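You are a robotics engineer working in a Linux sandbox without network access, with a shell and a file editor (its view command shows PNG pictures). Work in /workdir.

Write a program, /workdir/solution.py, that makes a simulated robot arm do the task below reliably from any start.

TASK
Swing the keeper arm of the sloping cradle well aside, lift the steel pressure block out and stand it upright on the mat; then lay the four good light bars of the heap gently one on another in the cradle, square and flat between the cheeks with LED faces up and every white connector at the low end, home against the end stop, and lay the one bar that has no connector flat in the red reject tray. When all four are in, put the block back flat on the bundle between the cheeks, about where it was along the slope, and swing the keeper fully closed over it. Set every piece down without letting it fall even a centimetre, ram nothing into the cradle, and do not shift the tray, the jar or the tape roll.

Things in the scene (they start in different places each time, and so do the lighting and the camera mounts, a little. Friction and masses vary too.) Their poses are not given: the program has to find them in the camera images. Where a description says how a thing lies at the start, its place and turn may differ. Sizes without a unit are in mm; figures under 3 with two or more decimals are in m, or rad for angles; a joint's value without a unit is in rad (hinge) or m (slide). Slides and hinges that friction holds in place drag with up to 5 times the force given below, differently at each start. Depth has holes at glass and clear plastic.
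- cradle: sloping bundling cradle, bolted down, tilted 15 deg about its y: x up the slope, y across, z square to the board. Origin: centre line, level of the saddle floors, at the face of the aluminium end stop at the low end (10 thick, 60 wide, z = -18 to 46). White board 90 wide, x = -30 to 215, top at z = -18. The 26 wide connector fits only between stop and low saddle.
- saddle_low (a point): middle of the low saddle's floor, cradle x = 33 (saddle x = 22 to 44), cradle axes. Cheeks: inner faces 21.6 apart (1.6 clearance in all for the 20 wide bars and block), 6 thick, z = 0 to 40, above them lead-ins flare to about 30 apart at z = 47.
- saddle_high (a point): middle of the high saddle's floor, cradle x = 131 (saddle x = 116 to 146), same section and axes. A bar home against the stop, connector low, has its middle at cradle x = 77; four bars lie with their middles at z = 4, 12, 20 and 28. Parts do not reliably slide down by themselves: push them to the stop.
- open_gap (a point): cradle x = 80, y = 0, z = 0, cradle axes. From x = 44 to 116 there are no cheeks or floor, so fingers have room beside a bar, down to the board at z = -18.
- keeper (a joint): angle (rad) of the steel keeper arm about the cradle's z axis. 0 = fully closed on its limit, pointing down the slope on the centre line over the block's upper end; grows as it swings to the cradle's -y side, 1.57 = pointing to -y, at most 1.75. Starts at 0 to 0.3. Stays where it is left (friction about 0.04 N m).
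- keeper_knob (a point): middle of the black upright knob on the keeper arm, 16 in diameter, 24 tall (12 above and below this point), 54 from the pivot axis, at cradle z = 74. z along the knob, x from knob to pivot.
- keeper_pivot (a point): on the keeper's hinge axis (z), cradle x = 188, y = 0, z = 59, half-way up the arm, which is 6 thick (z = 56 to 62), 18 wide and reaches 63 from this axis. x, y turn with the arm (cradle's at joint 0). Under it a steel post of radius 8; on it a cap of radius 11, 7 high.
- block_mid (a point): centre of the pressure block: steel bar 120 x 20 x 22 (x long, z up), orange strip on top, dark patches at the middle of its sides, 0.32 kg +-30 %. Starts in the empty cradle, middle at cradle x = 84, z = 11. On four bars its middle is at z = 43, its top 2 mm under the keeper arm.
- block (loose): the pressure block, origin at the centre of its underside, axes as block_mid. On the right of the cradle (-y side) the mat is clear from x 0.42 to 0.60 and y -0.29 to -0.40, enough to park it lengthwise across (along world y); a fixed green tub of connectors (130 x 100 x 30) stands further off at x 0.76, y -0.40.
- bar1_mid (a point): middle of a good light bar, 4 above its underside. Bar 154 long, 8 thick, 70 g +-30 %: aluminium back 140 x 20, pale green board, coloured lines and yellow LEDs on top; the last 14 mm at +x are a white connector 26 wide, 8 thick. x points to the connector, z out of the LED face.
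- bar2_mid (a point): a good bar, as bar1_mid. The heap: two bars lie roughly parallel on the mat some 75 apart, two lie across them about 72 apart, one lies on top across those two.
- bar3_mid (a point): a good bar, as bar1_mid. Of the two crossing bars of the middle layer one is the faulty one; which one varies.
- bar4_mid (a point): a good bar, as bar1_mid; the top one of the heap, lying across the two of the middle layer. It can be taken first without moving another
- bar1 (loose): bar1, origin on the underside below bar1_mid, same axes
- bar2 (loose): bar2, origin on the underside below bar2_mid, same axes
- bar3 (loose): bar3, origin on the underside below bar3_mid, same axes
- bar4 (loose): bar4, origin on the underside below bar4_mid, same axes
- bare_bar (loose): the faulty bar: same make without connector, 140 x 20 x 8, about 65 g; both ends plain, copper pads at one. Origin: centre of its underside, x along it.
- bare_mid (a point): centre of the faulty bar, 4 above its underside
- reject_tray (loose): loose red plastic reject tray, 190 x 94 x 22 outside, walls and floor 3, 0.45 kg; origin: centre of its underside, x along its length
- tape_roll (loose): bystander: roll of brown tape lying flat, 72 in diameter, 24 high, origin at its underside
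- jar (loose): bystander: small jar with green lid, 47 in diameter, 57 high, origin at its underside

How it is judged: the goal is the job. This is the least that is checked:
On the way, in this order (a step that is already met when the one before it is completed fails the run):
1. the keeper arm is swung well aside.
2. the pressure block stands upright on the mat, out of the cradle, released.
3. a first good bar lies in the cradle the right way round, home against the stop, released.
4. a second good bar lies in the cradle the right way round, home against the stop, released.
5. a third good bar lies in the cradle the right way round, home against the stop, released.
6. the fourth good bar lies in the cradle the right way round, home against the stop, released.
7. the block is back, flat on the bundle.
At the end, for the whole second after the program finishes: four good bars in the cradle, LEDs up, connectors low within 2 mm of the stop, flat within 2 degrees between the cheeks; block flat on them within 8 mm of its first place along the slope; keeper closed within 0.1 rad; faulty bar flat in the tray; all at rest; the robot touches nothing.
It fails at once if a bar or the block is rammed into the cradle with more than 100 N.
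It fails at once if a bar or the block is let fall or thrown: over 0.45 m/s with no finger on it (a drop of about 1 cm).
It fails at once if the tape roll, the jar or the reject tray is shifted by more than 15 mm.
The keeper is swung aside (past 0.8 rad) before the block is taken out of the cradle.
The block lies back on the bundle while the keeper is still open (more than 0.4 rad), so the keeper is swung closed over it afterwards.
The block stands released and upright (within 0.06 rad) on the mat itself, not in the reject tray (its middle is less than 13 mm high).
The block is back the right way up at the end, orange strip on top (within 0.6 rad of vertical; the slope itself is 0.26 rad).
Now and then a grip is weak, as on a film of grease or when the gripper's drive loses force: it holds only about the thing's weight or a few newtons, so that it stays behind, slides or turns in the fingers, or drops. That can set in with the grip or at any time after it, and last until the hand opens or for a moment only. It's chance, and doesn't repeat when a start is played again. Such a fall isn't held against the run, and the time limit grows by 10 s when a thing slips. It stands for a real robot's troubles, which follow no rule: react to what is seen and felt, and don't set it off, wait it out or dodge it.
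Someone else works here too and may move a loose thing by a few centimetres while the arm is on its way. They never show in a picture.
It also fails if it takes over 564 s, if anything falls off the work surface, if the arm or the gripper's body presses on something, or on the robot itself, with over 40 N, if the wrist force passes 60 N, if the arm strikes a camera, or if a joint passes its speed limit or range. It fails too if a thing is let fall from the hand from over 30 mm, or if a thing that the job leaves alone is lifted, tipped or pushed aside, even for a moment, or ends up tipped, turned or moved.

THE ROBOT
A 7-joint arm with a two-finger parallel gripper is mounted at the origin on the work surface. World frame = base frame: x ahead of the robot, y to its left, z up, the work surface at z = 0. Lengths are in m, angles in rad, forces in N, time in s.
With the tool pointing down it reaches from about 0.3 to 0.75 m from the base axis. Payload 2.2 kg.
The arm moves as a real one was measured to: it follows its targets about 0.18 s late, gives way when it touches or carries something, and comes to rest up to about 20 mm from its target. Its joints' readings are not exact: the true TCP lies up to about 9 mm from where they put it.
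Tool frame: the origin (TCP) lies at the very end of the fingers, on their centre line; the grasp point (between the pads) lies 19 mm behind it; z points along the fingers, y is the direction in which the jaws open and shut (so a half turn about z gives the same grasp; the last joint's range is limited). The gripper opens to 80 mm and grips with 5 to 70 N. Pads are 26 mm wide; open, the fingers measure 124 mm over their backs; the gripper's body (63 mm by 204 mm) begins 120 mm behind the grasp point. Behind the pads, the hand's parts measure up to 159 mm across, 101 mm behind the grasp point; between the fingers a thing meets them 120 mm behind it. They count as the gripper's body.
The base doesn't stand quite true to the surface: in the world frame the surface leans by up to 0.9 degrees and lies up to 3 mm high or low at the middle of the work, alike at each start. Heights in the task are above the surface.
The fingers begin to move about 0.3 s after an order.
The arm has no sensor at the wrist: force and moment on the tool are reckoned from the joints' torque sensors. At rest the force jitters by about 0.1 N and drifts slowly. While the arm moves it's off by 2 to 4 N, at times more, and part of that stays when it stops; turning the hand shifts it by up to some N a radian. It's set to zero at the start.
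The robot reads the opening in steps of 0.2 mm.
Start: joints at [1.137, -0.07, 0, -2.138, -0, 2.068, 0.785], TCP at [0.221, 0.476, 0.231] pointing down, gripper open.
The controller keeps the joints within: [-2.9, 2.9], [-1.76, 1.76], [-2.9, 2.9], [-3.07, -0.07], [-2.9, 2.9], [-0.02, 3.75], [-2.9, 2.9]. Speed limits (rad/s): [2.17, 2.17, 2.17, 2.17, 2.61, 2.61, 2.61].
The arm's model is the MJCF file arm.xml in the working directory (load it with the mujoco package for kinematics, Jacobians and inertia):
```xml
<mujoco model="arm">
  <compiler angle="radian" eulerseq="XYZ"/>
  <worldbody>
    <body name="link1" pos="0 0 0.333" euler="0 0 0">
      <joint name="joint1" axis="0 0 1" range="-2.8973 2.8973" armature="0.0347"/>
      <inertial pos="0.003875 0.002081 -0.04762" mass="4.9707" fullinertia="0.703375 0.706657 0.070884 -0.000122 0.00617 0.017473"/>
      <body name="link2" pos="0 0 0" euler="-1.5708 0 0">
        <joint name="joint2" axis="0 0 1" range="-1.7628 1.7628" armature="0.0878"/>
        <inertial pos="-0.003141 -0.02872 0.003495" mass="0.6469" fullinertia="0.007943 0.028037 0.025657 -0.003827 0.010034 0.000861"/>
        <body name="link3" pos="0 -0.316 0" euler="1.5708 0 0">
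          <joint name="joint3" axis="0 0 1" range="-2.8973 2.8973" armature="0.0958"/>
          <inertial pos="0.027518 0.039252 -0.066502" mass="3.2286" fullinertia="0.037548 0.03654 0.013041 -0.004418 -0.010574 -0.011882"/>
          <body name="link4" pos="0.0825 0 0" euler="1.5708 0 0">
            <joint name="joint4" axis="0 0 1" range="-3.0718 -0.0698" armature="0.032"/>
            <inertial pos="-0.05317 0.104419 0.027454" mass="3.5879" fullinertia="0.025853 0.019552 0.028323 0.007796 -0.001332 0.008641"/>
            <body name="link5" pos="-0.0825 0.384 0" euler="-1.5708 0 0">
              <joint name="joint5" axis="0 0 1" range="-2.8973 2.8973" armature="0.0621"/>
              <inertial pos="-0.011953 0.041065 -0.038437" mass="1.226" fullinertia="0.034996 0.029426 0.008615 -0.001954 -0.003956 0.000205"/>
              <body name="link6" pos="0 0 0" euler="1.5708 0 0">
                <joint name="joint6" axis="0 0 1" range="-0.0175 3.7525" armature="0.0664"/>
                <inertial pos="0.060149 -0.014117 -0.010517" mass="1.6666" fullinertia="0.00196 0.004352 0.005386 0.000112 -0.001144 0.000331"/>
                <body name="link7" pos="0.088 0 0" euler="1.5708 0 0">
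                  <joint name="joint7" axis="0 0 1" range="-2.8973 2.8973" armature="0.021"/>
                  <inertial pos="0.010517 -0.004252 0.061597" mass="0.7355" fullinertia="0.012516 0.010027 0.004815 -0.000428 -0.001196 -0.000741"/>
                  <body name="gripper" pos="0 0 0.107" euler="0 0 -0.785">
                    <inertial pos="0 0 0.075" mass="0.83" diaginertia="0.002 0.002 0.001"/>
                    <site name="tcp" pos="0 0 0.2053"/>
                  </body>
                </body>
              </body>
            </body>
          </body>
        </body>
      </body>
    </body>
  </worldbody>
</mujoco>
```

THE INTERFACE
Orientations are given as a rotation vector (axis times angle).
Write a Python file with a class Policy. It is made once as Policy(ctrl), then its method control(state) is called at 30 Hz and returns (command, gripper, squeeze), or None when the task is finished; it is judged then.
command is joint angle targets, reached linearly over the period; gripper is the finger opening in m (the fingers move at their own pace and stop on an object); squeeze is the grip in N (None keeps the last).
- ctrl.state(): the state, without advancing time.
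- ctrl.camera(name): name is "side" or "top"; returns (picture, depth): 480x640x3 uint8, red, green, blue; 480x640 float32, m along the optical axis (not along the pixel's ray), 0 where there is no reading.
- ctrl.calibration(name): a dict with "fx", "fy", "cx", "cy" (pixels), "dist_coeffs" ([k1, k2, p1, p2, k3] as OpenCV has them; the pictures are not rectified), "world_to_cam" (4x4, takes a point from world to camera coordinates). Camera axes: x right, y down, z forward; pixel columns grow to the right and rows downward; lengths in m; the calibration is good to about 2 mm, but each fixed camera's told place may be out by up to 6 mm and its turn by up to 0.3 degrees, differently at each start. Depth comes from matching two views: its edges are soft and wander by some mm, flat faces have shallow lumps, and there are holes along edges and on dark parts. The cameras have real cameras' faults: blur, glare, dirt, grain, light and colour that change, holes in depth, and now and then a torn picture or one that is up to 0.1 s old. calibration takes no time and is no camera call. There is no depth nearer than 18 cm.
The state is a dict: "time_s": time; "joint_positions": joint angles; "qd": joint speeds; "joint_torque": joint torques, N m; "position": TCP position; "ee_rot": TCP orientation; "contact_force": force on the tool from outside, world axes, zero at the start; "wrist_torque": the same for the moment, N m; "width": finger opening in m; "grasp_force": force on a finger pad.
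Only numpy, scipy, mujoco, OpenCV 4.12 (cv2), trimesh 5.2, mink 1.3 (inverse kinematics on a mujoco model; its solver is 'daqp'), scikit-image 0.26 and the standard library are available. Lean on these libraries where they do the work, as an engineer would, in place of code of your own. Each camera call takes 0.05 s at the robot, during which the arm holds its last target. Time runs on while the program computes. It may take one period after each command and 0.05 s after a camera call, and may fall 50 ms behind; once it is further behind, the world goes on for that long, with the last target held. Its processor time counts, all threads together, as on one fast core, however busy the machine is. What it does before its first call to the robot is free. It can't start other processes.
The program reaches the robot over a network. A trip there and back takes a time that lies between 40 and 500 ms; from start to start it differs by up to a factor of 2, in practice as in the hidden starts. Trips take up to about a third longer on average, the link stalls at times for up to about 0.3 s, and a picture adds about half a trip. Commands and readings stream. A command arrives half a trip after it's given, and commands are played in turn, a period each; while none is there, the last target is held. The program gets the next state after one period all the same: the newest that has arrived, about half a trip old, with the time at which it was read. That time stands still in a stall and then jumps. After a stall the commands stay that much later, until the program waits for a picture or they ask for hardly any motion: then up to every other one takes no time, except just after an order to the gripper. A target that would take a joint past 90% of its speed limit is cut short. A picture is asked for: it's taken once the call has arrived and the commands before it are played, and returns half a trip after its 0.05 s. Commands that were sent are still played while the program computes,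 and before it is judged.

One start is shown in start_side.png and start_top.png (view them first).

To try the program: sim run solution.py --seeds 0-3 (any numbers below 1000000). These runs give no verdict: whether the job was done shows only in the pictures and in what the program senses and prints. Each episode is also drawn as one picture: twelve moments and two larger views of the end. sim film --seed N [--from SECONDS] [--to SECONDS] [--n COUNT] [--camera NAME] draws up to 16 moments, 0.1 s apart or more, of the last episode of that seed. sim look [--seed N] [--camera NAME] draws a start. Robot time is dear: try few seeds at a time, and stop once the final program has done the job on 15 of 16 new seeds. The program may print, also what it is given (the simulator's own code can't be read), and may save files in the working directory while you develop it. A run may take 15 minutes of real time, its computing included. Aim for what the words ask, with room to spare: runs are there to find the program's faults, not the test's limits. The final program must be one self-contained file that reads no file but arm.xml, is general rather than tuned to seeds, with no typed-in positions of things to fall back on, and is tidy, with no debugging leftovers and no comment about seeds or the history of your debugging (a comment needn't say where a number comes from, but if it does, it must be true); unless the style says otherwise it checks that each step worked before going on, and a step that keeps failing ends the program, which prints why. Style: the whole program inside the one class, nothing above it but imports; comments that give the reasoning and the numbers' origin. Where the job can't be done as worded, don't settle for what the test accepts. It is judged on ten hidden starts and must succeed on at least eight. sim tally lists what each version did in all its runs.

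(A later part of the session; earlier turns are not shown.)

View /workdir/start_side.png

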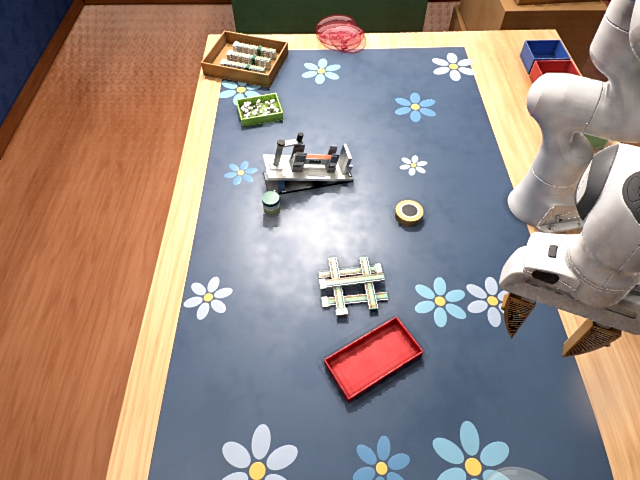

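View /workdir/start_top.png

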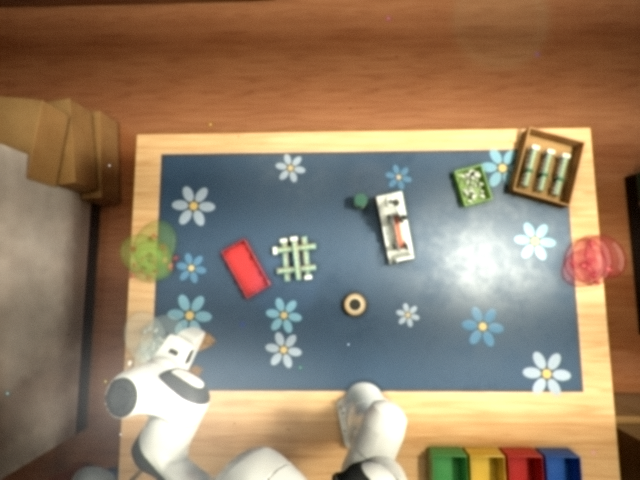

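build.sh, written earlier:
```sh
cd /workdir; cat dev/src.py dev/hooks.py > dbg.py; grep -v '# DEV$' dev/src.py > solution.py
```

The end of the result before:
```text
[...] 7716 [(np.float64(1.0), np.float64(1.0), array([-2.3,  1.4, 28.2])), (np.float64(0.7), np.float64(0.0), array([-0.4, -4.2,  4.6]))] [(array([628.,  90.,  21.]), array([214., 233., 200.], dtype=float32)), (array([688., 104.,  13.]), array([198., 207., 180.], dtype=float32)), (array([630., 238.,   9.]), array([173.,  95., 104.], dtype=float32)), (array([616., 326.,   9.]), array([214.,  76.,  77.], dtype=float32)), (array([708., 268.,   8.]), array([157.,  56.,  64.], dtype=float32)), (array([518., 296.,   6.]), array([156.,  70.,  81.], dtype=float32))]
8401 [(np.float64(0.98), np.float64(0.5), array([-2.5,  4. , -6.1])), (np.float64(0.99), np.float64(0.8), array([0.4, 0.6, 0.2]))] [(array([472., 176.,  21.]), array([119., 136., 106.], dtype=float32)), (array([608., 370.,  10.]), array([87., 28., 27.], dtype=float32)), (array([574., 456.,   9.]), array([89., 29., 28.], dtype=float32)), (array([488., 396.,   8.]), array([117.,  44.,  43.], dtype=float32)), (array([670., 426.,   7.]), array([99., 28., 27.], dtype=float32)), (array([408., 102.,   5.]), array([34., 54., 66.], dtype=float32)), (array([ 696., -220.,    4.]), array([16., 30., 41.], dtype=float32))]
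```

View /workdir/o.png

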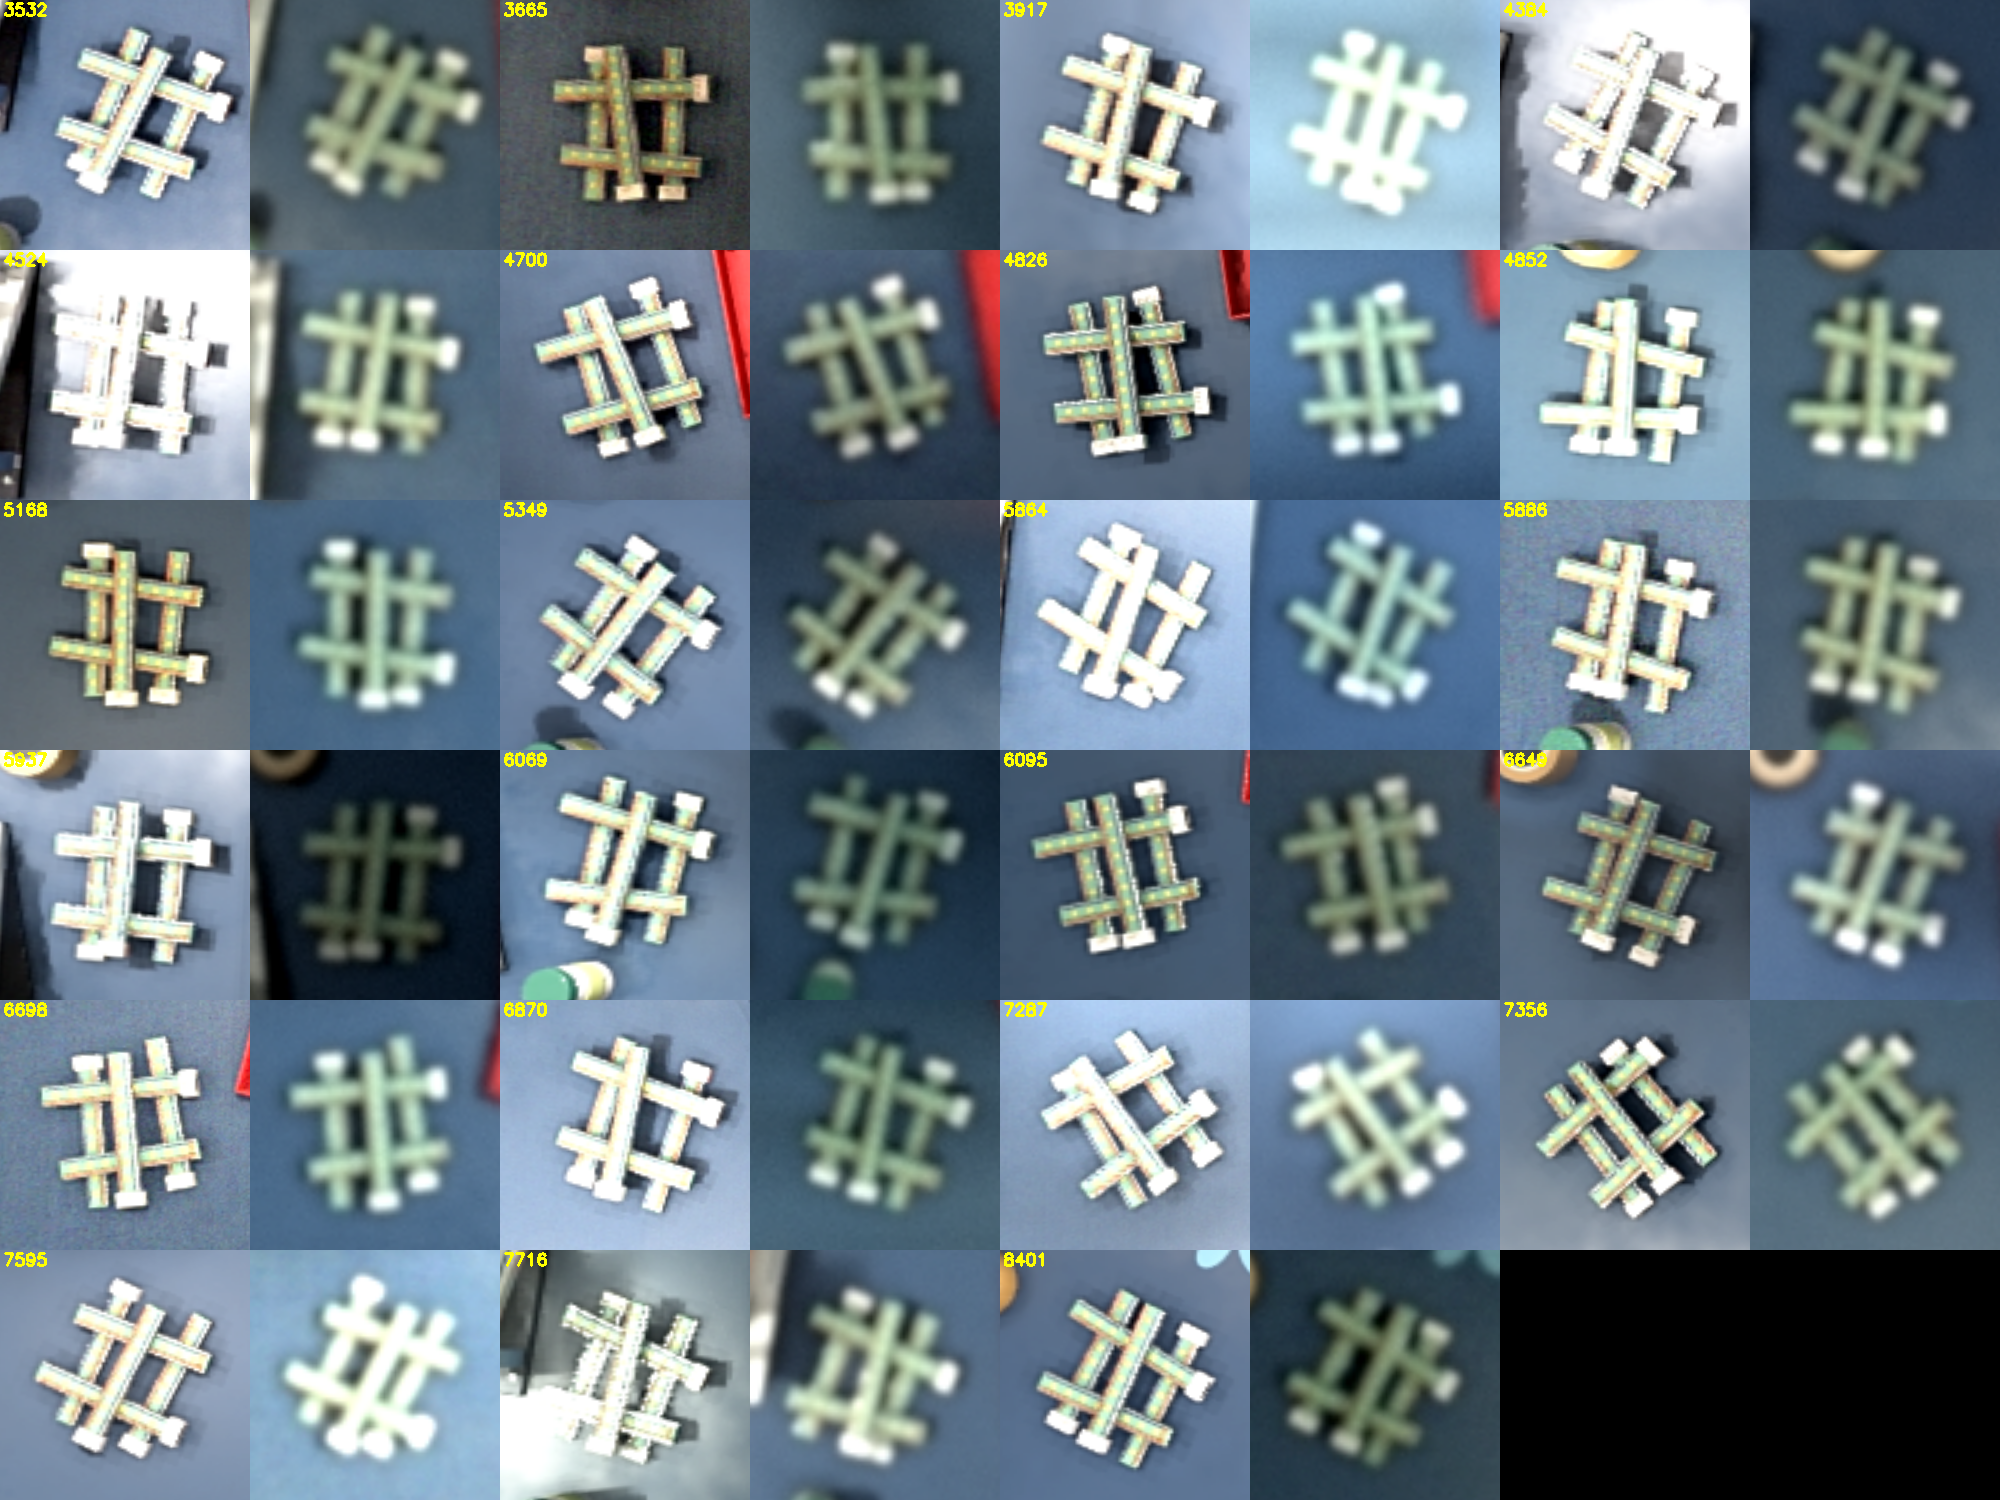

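```bash
cd /workdir && cat > /tmp/e.py <<'E'
from dev.ed import *
F='dev/src.py'
between(F,"    def fit_line(self, piece):","    # ------------------------------------------------------------------ pictures",'''    def fit_piece(self, view, piece):
        """Fits a piece whose line is roughly known, but whose place along it is not."""
        line = self.fit_lying(view, piece.image, piece.shape, piece.pose, keep=lambda p: abs(p[:, 0]) < 0.045)
        T = line.pose if line.support > 0.4 else piece.pose

        def place(x):
            return T @ self.frame((x[0], 0, 0))

        length = abs(np.vstack(piece.shape)[:, 0]).max()
        shift = self.best_contrast(view, piece.image, piece.shape, place, np.arange(-0.026, 0.0261, 0.001)[:, None],
                                   lambda points: abs(points[:, 0]) > length - 0.0145)
        return self.fit_lying(view, piece.image, piece.shape, place(shift), reach=2.0)

''')
E
python - < /tmp/e.py; sh dev/build.sh
cat > dev/b2.py <<'E'
from st import *
import time
for i in IDS:
    P=start(i); P.first_look(); 
    F0=[x for x in P.faces() if 0.018<x[0][2,3]<0.029][0][0]
    allowed=np.linalg.norm(P.cell_centres()[...,:2]-F0[:2,3],axis=2)<0.065
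    rs=P.ridges(P.scene.heights,allowed)
    print(i)
    for r in rs:
        d=abs(np.sin(P.heading(r)-P.heading(F0))); top=np.linalg.norm(r[:2,3]-F0[:2,3])<.004 and d<.1
        if not(top or d>.8): continue
        T=P.frame((*r[:2,3],0.016 if top else 0.008),P.heading(r)); s=''
        for bar in P.bar(T,False),P.bar(T,True),P.bar(T@P.frame((0,0,0),np.pi),True):
            f=[P.fit_piece(v,bar) for v in (P.scene.side,P.scene.top)]
            dd=np.linalg.inv(f[0].pose)@f[1].pose
            s+=' | '+' '.join('%.2f %.2f b%+.2f%+.2f'%(x.support,x.end_support,*[P.blueness(v,x.pose,e) for e in ((70,-70) if bar.good else (63,-63))]) for x,v in zip(f,(P.scene.side,P.scene.top)))+' d%+.1f%+.1f%+3.0f'%(dd[0,3]*1e3,dd[1,3]*1e3,P.heading(dd)*1e3)
        print('T' if top else 'm',s.replace('0.','.'))
E
OMP_NUM_THREADS=1 python dev/b2.py
```

```text
3532
T  | .72 .00 b+.11-.03 .67 .00 b+.56-.06 d-.1-.1 +7 | .82 1.00 b+.15-.00 .78 1.00 b+.58-.05 d-1.3+.2+14 | .74 .88 b-.04+.10 .73 1.00 b-.04+.57 d+1.2+.4 +3
m  | .60 .14 b-.01+.18 .59 .00 b-.05+.54 d-3.8+1.4-21 | .59 .67 b+.03+.18 .63 1.00 b+.01+.56 d-1.3+1.3-21 | .77 1.00 b+.19+.04 .72 1.00 b+.59+.02 d+1.2-.3 +6
m  | .77 1.00 b+.09-.05 .67 1.00 b+.04-.07 d-1.4+.1-10 | .64 .00 b-.20+.00 .65 .00 b+.03-.39 d-17.4+.9 -3 | .56 .00 b-.01-.21 .62 .00 b-.38+.04 d+17.1-.5-18
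3665
T  | .69 .33 b-.10+.63 .69 .00 b-.11+.58 d-1.7+.8 -0 | .67 .86 b-.03+.67 .66 1.00 b-.09+.60 d+.3+.8 +3 | .75 1.00 b+.65-.05 .75 1.00 b+.61-.09 d+.3-.7 +9
m  | .68 1.00 b+.28-.30 .74 1.00 b+.32-.15 d-2.3-.8 -1 | .61 .00 b-.09-.27 .62 .00 b+.34-.49 d-18.4-.9 +2 | .54 .00 b-.29-.09 .64 .00 b-.50+.33 d+18.7+1.1 -1
m  | .63 .43 b+.21+.36 .56 .00 b+.26+.64 d-5.2-1.1+11 | .62 .86 b+.25+.40 .60 1.00 b+.30+.64 d-3.0-1.0+21 | .71 1.00 b+.41+.24 .72 1.00 b+.65+.30 d+2.9+.3 +1
m  | .33 .00 b+.58-.45 .29 .00 b+.62-.25 d+.8+9.0-321 | .33 .12 b-.02+.10 .24 .00 b+.81-.22 d-22.0+9.2-249 | .29 .00 b-.42+.55 .31 .00 b-.26+.54 d-2.5-11.5-339
m  | .31 .00 b+.93-.03 .25 .00 b+.05-.00 d+5.7+9.3 +3 | .32 .14 b+.26-.22 .27 .00 b+.11+.02 d+38.5+11.6+32 | .29 .00 b-.30+.08 .15 .00 b+.04+.14 d-34.7-.5-66
3917
T  | .68 .00 b+.09-.02 .69 .00 b+.00-.03 d-16.7-.3-17 | .77 .83 b+.13-.02 .70 1.00 b+.00-.02 d+1.5-.4-15 | .67 .86 b-.03+.12 .57 .83 b-.02+.00 d-1.6+.5-25
m  | .65 .00 b+.03+.08 .65 .00 b+.00+.00 d+1.0+.6 -4 | .59 .75 b+.07+.14 .60 1.00 b-.00+.00 d-3.4+1.0 +4 | .74 1.00 b+.14+.05 .64 1.00 b+.00-.00 d+3.0-.3 +5
m  | .71 1.00 b+.07-.04 .65 1.00 b+.00-.00 d-.7+.1 +7 | .57 .00 b-.23-.02 .57 .00 b+.00-.18 d-15.7+.0 +7 | .54 .00 b-.03-.24 .55 .00 b-.18+.00 d+16.5-.4 -1
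4384
T  | .74 .33 b+.03-.01 .69 .00 b+.60-.07 d-1.7-.6-12 | .78 .67 b+.04-.04 .80 1.00 b+.60-.06 d-.9-.2 -5 | .71 .57 b-.07+.03 .73 .83 b-.08+.59 d+1.7+.7 -9
m  | .51 .14 b-.02+.04 .58 .00 b+.03+.52 d-5.4+.2-43 | .49 .00 b+.02+.04 .66 1.00 b+.12+.55 d-4.4+.2-31 | .50 .00 b+.05+.01 .73 1.00 b+.52+.09 d+3.2-.1 +1
m  | .76 .83 b+.04-.10 .74 1.00 b+.08-.13 d-1.8-.3-11 | .64 .00 b-.02-.09 .64 .00 b+.07-.45 d-15.5-.2 -7 | .56 .00 b-.06-.01 .61 .00 b-.45+.07 d+16.0+.4 -5
4524
T  | .69 .17 b-.00-.02 .72 .00 b+.39-.07 d-2.6-1.8-18 | .69 .00 b-.00-.06 .82 1.00 b+.39-.06 d-3.1-1.1 +5 | .62 .00 b-.06-.00 .71 .67 b-.05+.41 d+3.2+1.6-24
m  | .61 .00 b+.00-.00 .56 .00 b+.12+.50 d-15.2+1.3-17 | .50 .78 b+.00+.00 .60 1.00 b+.14+.50 d-1.4+1.4 +4 | .48 1.00 b+.00+.00 .72 1.00 b+.50+.13 d+1.7-.9 -3
m  | .59 1.00 b-.02-.10 .68 1.00 b-.02-.09 d-1.5+.5 +5 | .59 .89 b-.73-.04 .56 .00 b-.57-.13 d-6.2+.4 +3 | .59 .86 b-.04-.73 .59 .00 b-.13-.56 d+6.5-.8 +1
m  | .35 .00 b-.03-.11 .32 .00 b+.45-.42 d+5.5+4.9-130 | .28 .56 b-.67-.02 .30 .00 b+.27-.19 d-38.9+8.6-69 | .29 .56 b-.02-.67 .29 .00 b-.21+.50 d+38.6-4.6-98
m  | .28 .43 b-.09+.02 .49 1.00 b+.07+.39 d+.8-2.7-85 | .25 .57 b-.66+.03 .40 .50 b-.47+.45 d-2.0-4.1-58 | .26 .44 b+.02-.67 .37 .75 b+.37-.44 d+2.2+2.6-25
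4700
T  | .71 .00 b+.14+.26 .67 .00 b+.10+.42 d-2.1+.8-25 | .72 1.00 b+.14+.22 .68 .83 b+.15+.41 d-1.0+.7-36 | .85 1.00 b+.21+.14 .78 1.00 b+.42+.14 d+.9-.2 -2
m  | .76 1.00 b+.03-.21 .67 1.00 b+.04-.06 d-.8-.2 +8 | .65 .00 b-.30-.16 .65 .00 b+.04-.34 d-16.0-.4+13 | .62 .00 b-.46+.01 .59 .00 b-.34+.04 d-.9+.5+13
m  | .60 .14 b-.07+.19 .55 .00 b+.01+.61 d-3.5+.2 -8 | .63 .78 b-.03+.20 .63 1.00 b+.04+.63 d-1.4+.1 +1 | .78 1.00 b+.20-.04 .75 1.00 b+.62+.03 d+1.4+.0 -7
m  | .30 .00 b-.23+.26 .38 1.00 b-.05+.40 d-8.4+.3 +3 | .26 .00 b-.24+.26 .33 .00 b-.23+.68 d-3.6-.3+16 | .23 .00 b+.27-.22 .37 .00 b+.76-.20 d+3.4+1.0+74
4826
T  | .75 .00 b+.02+.59 .68 .00 b+.03+.25 d+.3+1.1 -8 | .75 .78 b+.05+.60 .66 .67 b+.06+.25 d+.9+1.2-14 | .82 .86 b+.57+.06 .79 .75 b+.25+.05 d-.5-.8+16
m  | .68 .29 b+.03+.48 .51 .00 b+.00+.34 d-4.7-1.6+32 | .62 .67 b+.12+.55 .60 1.00 b+.10+.35 d-1.5-1.6+26 | .79 1.00 b+.54+.11 .67 1.00 b+.36+.11 d+1.8+.9+10
m  | .82 1.00 b+.04-.20 .76 1.00 b+.10-.08 d-.4-.6 +4 | .70 .00 b-.22-.16 .68 .00 b+.10-.33 d-15.1-.6 +3 | .59 .00 b-.16-.22 .68 .00 b-.10-.21 d+4.5+.6 +5
m  | .26 .00 b+.47-.39 .44 1.00 b+.35+.46 d+7.4-3.0-43 | .24 .00 b-.19+.44 .34 .00 b-.28+.48 d-6.9-2.8-54 | .24 .00 b-.22+.45 .38 .00 b+.49-.28 d-22.7+3.3-49
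m  | .30 .00 b-.23+.47 .44 .00 b-.25+.21 d+1.4-4.4+36 | .28 .00 b-.18+.52 .40 .00 b-.19+.23 d+1.6-4.7+26 | .31 .00 b-.16+.01 .38 .00 b+.22-.17 d-4.6+6.4 +9
4852
T  | .77 .00 b+.01-.03 .64 .00 b+.53-.05 d+15.7+.7 +7 | .78 1.00 b+.03-.04 .76 1.00 b+.55-.04 d-.8+.1 -9 | .71 .71 b-.03+.04 .62 .83 b-.05+.53 d+.8-.7 +5
m  | .56 .14 b-.01+.06 .67 .00 b-.04+.51 d-5.1+1.1-27 | .55 .67 b+.01+.05 .69 1.00 b-.01+.52 d-2.2+1.1-32 | .75 1.00 b+.05+.01 .72 1.00 b+.53-.00 d+1.9-.6 -8
m  | .72 .86 b+.05-.09 .73 1.00 b-.03-.02 d-1.9+.8 +3 | .57 .00 b-.16-.03 .63 .00 b-.05-.31 d-17.3+1.2+15 | .60 .00 b-.43+.01 .69 .00 b-.01-.36 d-12.7-.9 -1
m  | .26 .00 b-.18+.07 .32 .00 b-.27+.48 d-5.6+6.1+126 | .24 .00 b-.16+.07 .25 .00 b-.23+.60 d-3.3+4.9+67 | .24 .00 b+.08-.13 .35 .00 b+.74-.15 d+4.3-8.4+58
5168
T  | .72 .00 b+.51-.06 .68 .00 b+.43-.05 d-2.0-.1-22 | .76 1.00 b+.46-.10 .83 1.00 b+.44-.01 d+.2-.2-13 | .74 .75 b-.10+.45 .73 .83 b-.02+.42 d-.0-.1-26
m  | .70 1.00 b+.05-.20 .72 1.00 b-.00+.01 d-1.4+1.1 +5 | .58 .00 b-.32-.12 .67 .00 b-.02-.25 d-15.7+.9 +5 | .46 .00 b-.11-.31 .65 .00 b-.25-.02 d+15.9-.8 +5
m  | .56 .29 b-.04+.45 .53 .00 b-.00+.49 d-4.5+1.9-21 | .56 .78 b+.05+.50 .59 .80 b+.03+.51 d-1.8+1.6-32 | .73 .90 b+.50+.03 .69 1.00 b+.52+.03 d+1.4-.7 +2
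5349
T  | .76 .17 b+.16+.04 .71 .00 b+.75-.09 d-1.1-.4-27 | .85 1.00 b+.16+.05 .81 1.00 b+.77-.09 d-.2-.2-14 | .75 .75 b+.04+.16 .71 .67 b-.09+.76 d+.5+.3-26
m  | .73 1.00 b+.04-.16 .74 1.00 b-.09+.13 d-.9+1.2 -4 | .61 .00 b-.23-.11 .60 .00 b-.14-.15 d-13.8+.7 +3 | .58 .00 b-.37+.06 .65 .00 b+.14-.50 d-11.4-.5 -1
m  | .52 .14 b-.05+.20 .54 .00 b-.10+.74 d-3.4+2.3-30 | .53 .86 b-.00+.20 .67 1.00 b-.09+.81 d-.8+1.8-29 | .66 .78 b+.23+.02 .67 1.00 b+.84-.09 d+.1-1.2 -6
m  | .26 .00 b+.19-.00 .39 1.00 b+.25+.84 d+6.4+.9+35 | .26 .00 b+.20-.11 .33 .00 b-.30+1.05 d+35.1-9.2+45 | .23 .00 b-.20+.18 .37 .00 b+1.11-.29 d-24.9+6.3+56
5864
T  | .73 .00 b-.03-.03 .69 .00 b+.31+.01 d+17.0-.6-25 | .74 .67 b+.00-.04 .80 1.00 b+.31+.04 d-.3-.5-21 | .66 .75 b-.03+.00 .73 .67 b+.04+.31 d+.3+.5-25
m  | .59 .00 b+.01-.01 .56 .00 b+.02+.34 d-17.5-2.2+34 | .50 .62 b+.01+.02 .54 .80 b+.07+.37 d-.8+.1-17 | .69 1.00 b+.01+.01 .69 1.00 b+.35+.05 d+.3+.5 -3
m  | .65 1.00 b+.00-.08 .69 1.00 b+.03-.03 d-1.1-.8 +7 | .52 .00 b-.13-.08 .65 .00 b+.00-.25 d-13.7-.7 +7 | .54 .00 b-.38+.00 .60 .00 b-.25+.01 d-1.0+.5 +8
5886
T  | .72 .00 b+.12-.05 .65 .00 b+.44-.05 d-2.1-.1 -1 | .84 1.00 b+.13-.02 .80 1.00 b+.46-.04 d-.4-.1 -0 | .70 .86 b-.02+.13 .63 .83 b-.03+.46 d+.1+.1 +1
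m  | .52 .14 b+.03+.20 .61 .00 b-.01+.50 d-4.4+1.3-22 | .54 .62 b+.09+.22 .62 .67 b+.04+.54 d-2.1+1.2-21 | .71 1.00 b+.22+.09 .70 1.00 b+.55+.04 d+1.9-.5 -3
m  | .70 1.00 b+.10-.06 .71 1.00 b-.00-.01 d-1.6+.3 -4 | .58 .00 b-.20-.03 .64 .00 b-.04-.22 d-14.9+.3 +4 | .59 .00 b-.45+.08 .65 .00 b-.23-.04 d-1.7-.4 +0
m  | .33 .00 b+.32-.20 .35 .00 b+.30-.22 d+7.5+.4+13 | .29 .00 b+.14-.12 .29 .00 b+.28-.12 d+7.9+.2-18 | .28 .00 b-.12+.34 .31 .00 b-.13+.33 d-7.2-.8 +4
5937
T  | .58 .00 b+.13-.02 .78 .00 b+.49-.03 d+.4-.5-16 | .65 .71 b+.10+.02 .82 1.00 b+.52-.01 d+.2-.5+11 | .58 .71 b+.02+.12 .78 .67 b-.01+.51 d-.3+.6-15
m  | .62 .14 b-.00+.08 .60 .00 b+.13+.65 d-6.0+1.4-26 | .61 .67 b+.06+.08 .68 1.00 b+.21+.69 d-1.5+1.3-26 | .76 1.00 b+.07+.05 .71 1.00 b+.68+.18 d+1.3-.6 -3
m  | .70 1.00 b+.09-.13 .69 .75 b+.18-.19 d-1.5+.3+11 | .56 .00 b-.38-.13 .59 .00 b-.39-.23 d-5.0+.4+11 | .49 .00 b-.14-.41 .56 .00 b-.28-.36 d+6.7-.8 +9
6069
T  | .65 .00 b+.13-.02 .69 .00 b+.48-.11 d+1.0+.1 -5 | .77 1.00 b+.14-.10 .85 1.00 b+.51-.10 d+1.1+.5 +4 | .67 .71 b-.10+.14 .68 .80 b-.09+.51 d-.8-.3 -7
m  | .59 .14 b+.09+.21 .59 .00 b+.16+.43 d-6.3+2.0-28 | .54 .62 b+.16+.22 .67 1.00 b+.10+.44 d-2.9+1.6-27 | .73 1.00 b+.23+.16 .72 1.00 b+.48+.10 d+2.2-1.0 -3
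m  | .70 1.00 b+.13-.15 .79 1.00 b+.13-.11 d-1.9+.9 -0 | .58 .00 b-.19-.12 .74 .00 b+.12-.41 d-16.1+.9 -3 | .58 .00 b-.49+.13 .71 .00 b-.42+.11 d-1.7-.9 -6
6095
T  | .77 .17 b+.01+.60 .72 .00 b+.06+.57 d+.5-.5-10 | .77 .71 b+.02+.57 .77 1.00 b+.11+.57 d-1.2-.4 -7 | .88 1.00 b+.57+.03 .85 1.00 b+.57+.10 d+1.4+.4-13
m  | .72 1.00 b-.01-.24 .72 1.00 b+.03+.04 d-1.6+1.6 -4 | .56 .00 b-.30-.14 .68 .00 b-.01-.27 d-15.8+2.0 -3 | .58 .00 b-.56-.08 .68 .00 b-.26-.00 d-2.9-2.0 -3
m  | .63 .43 b-.03+.56 .54 .00 b-.04+.58 d-5.9+2.5-35 | .62 .86 b+.04+.60 .62 1.00 b-.02+.63 d-2.3+2.6-18 | .73 1.00 b+.62+.04 .65 1.00 b+.66-.02 d+1.5-1.5 -1
6649
T  | .68 .33 b+.80-.11 .72 .00 b+.45-.10 d+1.4-.7+20 | .77 .83 b+.78-.13 .83 1.00 b+.46-.17 d+.7-.7 +5 | .66 .86 b-.14+.80 .67 .83 b-.18+.45 d-.9+.9+34
m  | .60 .29 b+.15+.35 .58 .00 b+.13+.30 d-5.3-.7 +6 | .56 .75 b+.31+.44 .62 1.00 b+.15+.33 d-2.4-.8 -7 | .70 1.00 b+.41+.26 .74 1.00 b+.34+.15 d+2.5+.4 -5
m  | .83 1.00 b+.27-.26 .69 1.00 b+.23-.18 d-1.4-.3 -3 | .68 .00 b-.04-.21 .68 .00 b+.24-.44 d-16.7-.3 +1 | .70 .00 b-.52+.20 .63 .00 b-.46+.23 d-2.4+.1 -4
m  | .27 .00 b+.79-.25 .39 .00 b+.03+.25 d+24.6-2.6-98 | .29 .00 b+.51-.17 .34 .00 b-.04+.34 d+35.8-4.0-66 | .29 .00 b+.17+.10 .35 .00 b+.39-.03 d+9.4+2.8-101
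6698
T  | .72 .00 b+.05+.17 .64 .00 b+.00+.33 d+1.2+.8-14 | .70 .75 b+.09+.17 .67 .83 b+.03+.32 d-.6+.7-26 | .84 1.00 b+.16+.08 .76 1.00 b+.34+.03 d+.6-.3 +3
m  | .54 .14 b-.06+.17 .51 .00 b+.03+.40 d-4.1+1.6 -8 | .50 .78 b-.02+.17 .62 1.00 b+.05+.41 d-.9+1.6 -8 | .68 .90 b+.17-.04 .69 1.00 b+.40+.04 d+.6-1.3 -4
m  | .70 1.00 b+.00-.17 .69 1.00 b+.01-.01 d-1.4+1.3 +5 | .60 .00 b-.26-.11 .65 .00 b-.04-.24 d-14.8+1.2 +2 | .59 .00 b-.43-.03 .60 .00 b-.25-.02 d-2.5-1.4 +2
m  | .24 .00 b+.04-.17 .50 .75 b-.06+.17 d+24.3-2.0-14 | .29 .00 b-.24+.15 .42 .00 b+.01-.14 d-2.0-.9 -3 | .29 .10 b-.16-.01 .41 .00 b+.21-.26 d-35.7+1.6-31
6870
T  | .72 .00 b+.06+.00 .73 .00 b+.75-.03 d-2.1-1.0-17 | .77 .71 b+.05-.02 .80 1.00 b+.78-.03 d-.7-.4-10 | .67 .56 b-.02+.05 .71 1.00 b-.05+.76 d+.9+1.0-15
m  | .75 1.00 b+.00-.06 .78 1.00 b-.05-.04 d-.7+.3 +8 | .61 .00 b-.14-.02 .66 .00 b-.37-.04 d-2.8+.4+10 | .53 .00 b-.02-.13 .67 .00 b-.04-.37 d+3.1-.5 +5
m  | .68 .00 b-.01+.03 .61 .00 b+.01+.52 d-13.7+.8 -3 | .57 .70 b-.00+.05 .61 .83 b+.09+.56 d-.8+.9 -2 | .78 1.00 b+.05-.01 .77 1.00 b+.55+.07 d+.7-.3 +5
m  | .15 .00 b-.01-.33 .29 .00 b+.01+.29 d+6.4-3.6-54 | .16 .00 b-.04-.12 .24 .00 b+.01-.26 d+21.9-2.9-59 | .19 .00 b+.00+.00 .28 .00 b-.18-.04 d-22.7+2.1-53
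7287
T  | .68 .00 b+.04+.06 .69 .00 b+.09+.24 d-.3+.9-35 | .70 1.00 b+.02+.07 .67 .80 b+.11+.23 d-.3+.6-21 | .78 1.00 b+.05+.01 .80 1.00 b+.22+.11 d+.6-.2 -6
m  | .61 .29 b-.03+.11 .56 .00 b-.02+.34 d-6.0-.1 -4 | .60 .88 b-.02+.10 .64 1.00 b+.03+.34 d-1.5-.1 +6 | .77 1.00 b+.10-.02 .62 1.00 b+.34+.03 d+2.2+.1 -3
m  | .73 1.00 b-.03-.12 .85 1.00 b-.01-.08 d-1.6+.2+15 | .61 .00 b-.25-.10 .75 .00 b-.04-.27 d-14.8+.3+12 | .60 .00 b-.39-.04 .75 .00 b-.27-.04 d-1.1-.4+15
m  | .18 .00 b+.08-.12 .46 .00 b+.19-.25 d+18.5-1.8+22 | .21 .00 b+.04-.04 .39 .00 b+.21-.15 d+9.7-2.8+27 | .23 .00 b-.07-.19 .42 .00 b-.17+.20 d+29.7+3.8+22
m  | .26 .00 b-.00+.42 .24 .00 b-.14-.38 d-5.3-.4+330 | .19 .00 b+.00+.41 .23 .00 b-.07-.35 d-6.8+1.5+313 | .22 .00 b+.36+.00 .22 .00 b+.43+.00 d+6.6-3.5+72
7356
T  | .74 .14 b-.12+.36 .68 .00 b-.11+.42 d-2.5+.3 -4 | .72 .44 b-.02+.36 .65 .67 b-.06+.43 d-2.2+.1-17 | .89 .71 b+.36-.03 .80 1.00 b+.45-.05 d+2.1-.1 +9
m  | .61 .17 b+.02+.38 .51 .00 b+.09+.54 d-2.0+2.4-12 | .60 .62 b+.07+.41 .63 .83 b+.11+.53 d-1.2+1.7-20 | .70 1.00 b+.39+.04 .66 1.00 b+.54+.11 d+1.1-1.6 +2
m  | .75 1.00 b+.04-.23 .65 1.00 b+.07-.14 d-1.5+1.9 -0 | .64 .00 b-.16-.21 .57 .00 b-.25-.17 d-3.2+1.9 +4 | .60 .00 b-.55+.06 .53 .00 b-.44+.05 d-.7-1.9 -5
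m  | .26 .00 b+.10+.31 .32 .00 b-.11+.68 d-21.6+2.2+73 | .28 .00 b+.03+.74 .33 .00 b-.11+.62 d-3.9+.7+23 | .23 .00 b+.70+.10 .35 .00 b+.61-.11 d+6.5-2.4+70
7595
T  | .69 .00 b+.16+.01 .74 .00 b-.02+.00 d-16.2+.5-14 | .84 1.00 b+.15+.03 .75 1.00 b+.00+.00 d+.5+.5 -8 | .68 .75 b+.01+.16 .65 .83 b+.00+.00 d-.5-.3-37
m  | .68 .00 b+.08+.05 .63 .00 b+.01+.02 d+.4-.1 -6 | .61 .67 b+.12+.22 .60 1.00 b+.01+.02 d-3.6-.5+12 | .74 1.00 b+.22+.11 .67 1.00 b+.02+.01 d+3.2+.3 +4
m  | .70 1.00 b+.05-.15 .68 1.00 b+.00-.01 d-1.7+.1 +1 | .56 .00 b-.21-.10 .55 .00 b-.00-.21 d-16.4-.0 -1 | .52 .00 b-.11-.21 .56 .00 b-.21-.00 d+16.9-.3 -8
7716
T  | .69 .00 b-.01-.11 .77 .00 b+.27-.12 d+14.7-3.1-32 | .79 .83 b+.05-.10 .85 1.00 b+.30-.07 d-.6-2.2-18 | .67 .57 b-.11+.05 .75 .67 b-.08+.28 d+.5+2.6-37
m  | .61 .00 b+.02+.03 .61 .00 b-.19+.42 d-15.0-.6+25 | .61 .86 b+.03+.16 .64 1.00 b-.20+.51 d-1.1+.1 +1 | .71 1.00 b+.19+.05 .74 1.00 b+.52-.20 d+1.1-.1 +9
m  | .60 .00 b+.04-.13 .60 1.00 b+.07-.08 d-4.0-.2 -3 | .59 .62 b-.00-.19 .57 .00 b-.28-.11 d-2.8+.2 -3 | .59 .67 b-.19-.03 .56 .00 b-.12-.27 d+3.5-.4 +0
m  | .24 .14 b+.27-.07 .30 .00 b+.68-.08 d-1.8+2.2-49 | .17 .00 b+.29-.15 .25 .00 b+.71-.06 d+.2+1.6-56 | .21 .00 b-.15+.27 .27 .00 b-.08+.67 d+2.9-2.3-47
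m  | .28 .50 b-.18-.17 .34 .00 b-.42+.08 d+3.3+1.4+34 | .23 .00 b-.11-.22 .28 .00 b-.04-.31 d-13.2-2.0+32 | .27 .00 b-.23-.14 .29 .00 b-.23+.11 d+14.7+.4+62
8401
T  | .75 .00 b+.25+.02 .65 .00 b+.53+.06 d-.7-.9-29 | .88 1.00 b+.26+.03 .82 1.00 b+.55+.04 d+.1-.5-12 | .72 .75 b+.03+.26 .67 .83 b+.05+.54 d-.0+.6-24
m  | .48 .14 b-.06+.29 .51 .00 b-.01+.82 d-2.7+1.3-17 | .51 .86 b+.04+.33 .54 1.00 b-.02+.80 d-.1+.4 +7 | .67 .90 b+.37+.06 .67 1.00 b+.82-.01 d-.2-.4 +6
m  | .68 1.00 b+.06-.15 .72 1.00 b+.00+.02 d-.8+.2 +0 | .57 .00 b-.27-.08 .62 .00 b-.07-.29 d-13.7-.1+13 | .56 .00 b-.44+.04 .60 .00 b-.27-.05 d-2.7-.0 -2
m  | .21 .00 b-.25-.11 .33 .00 b+.15-.22 d-12.7-1.7+146 | .26 .00 b+.32-.02 .26 .00 b+.24-.04 d+1.6+4.0-48 | .24 .00 b+.04-.19 .28 .00 b+.01+.32 d+27.9-6.9-52
```

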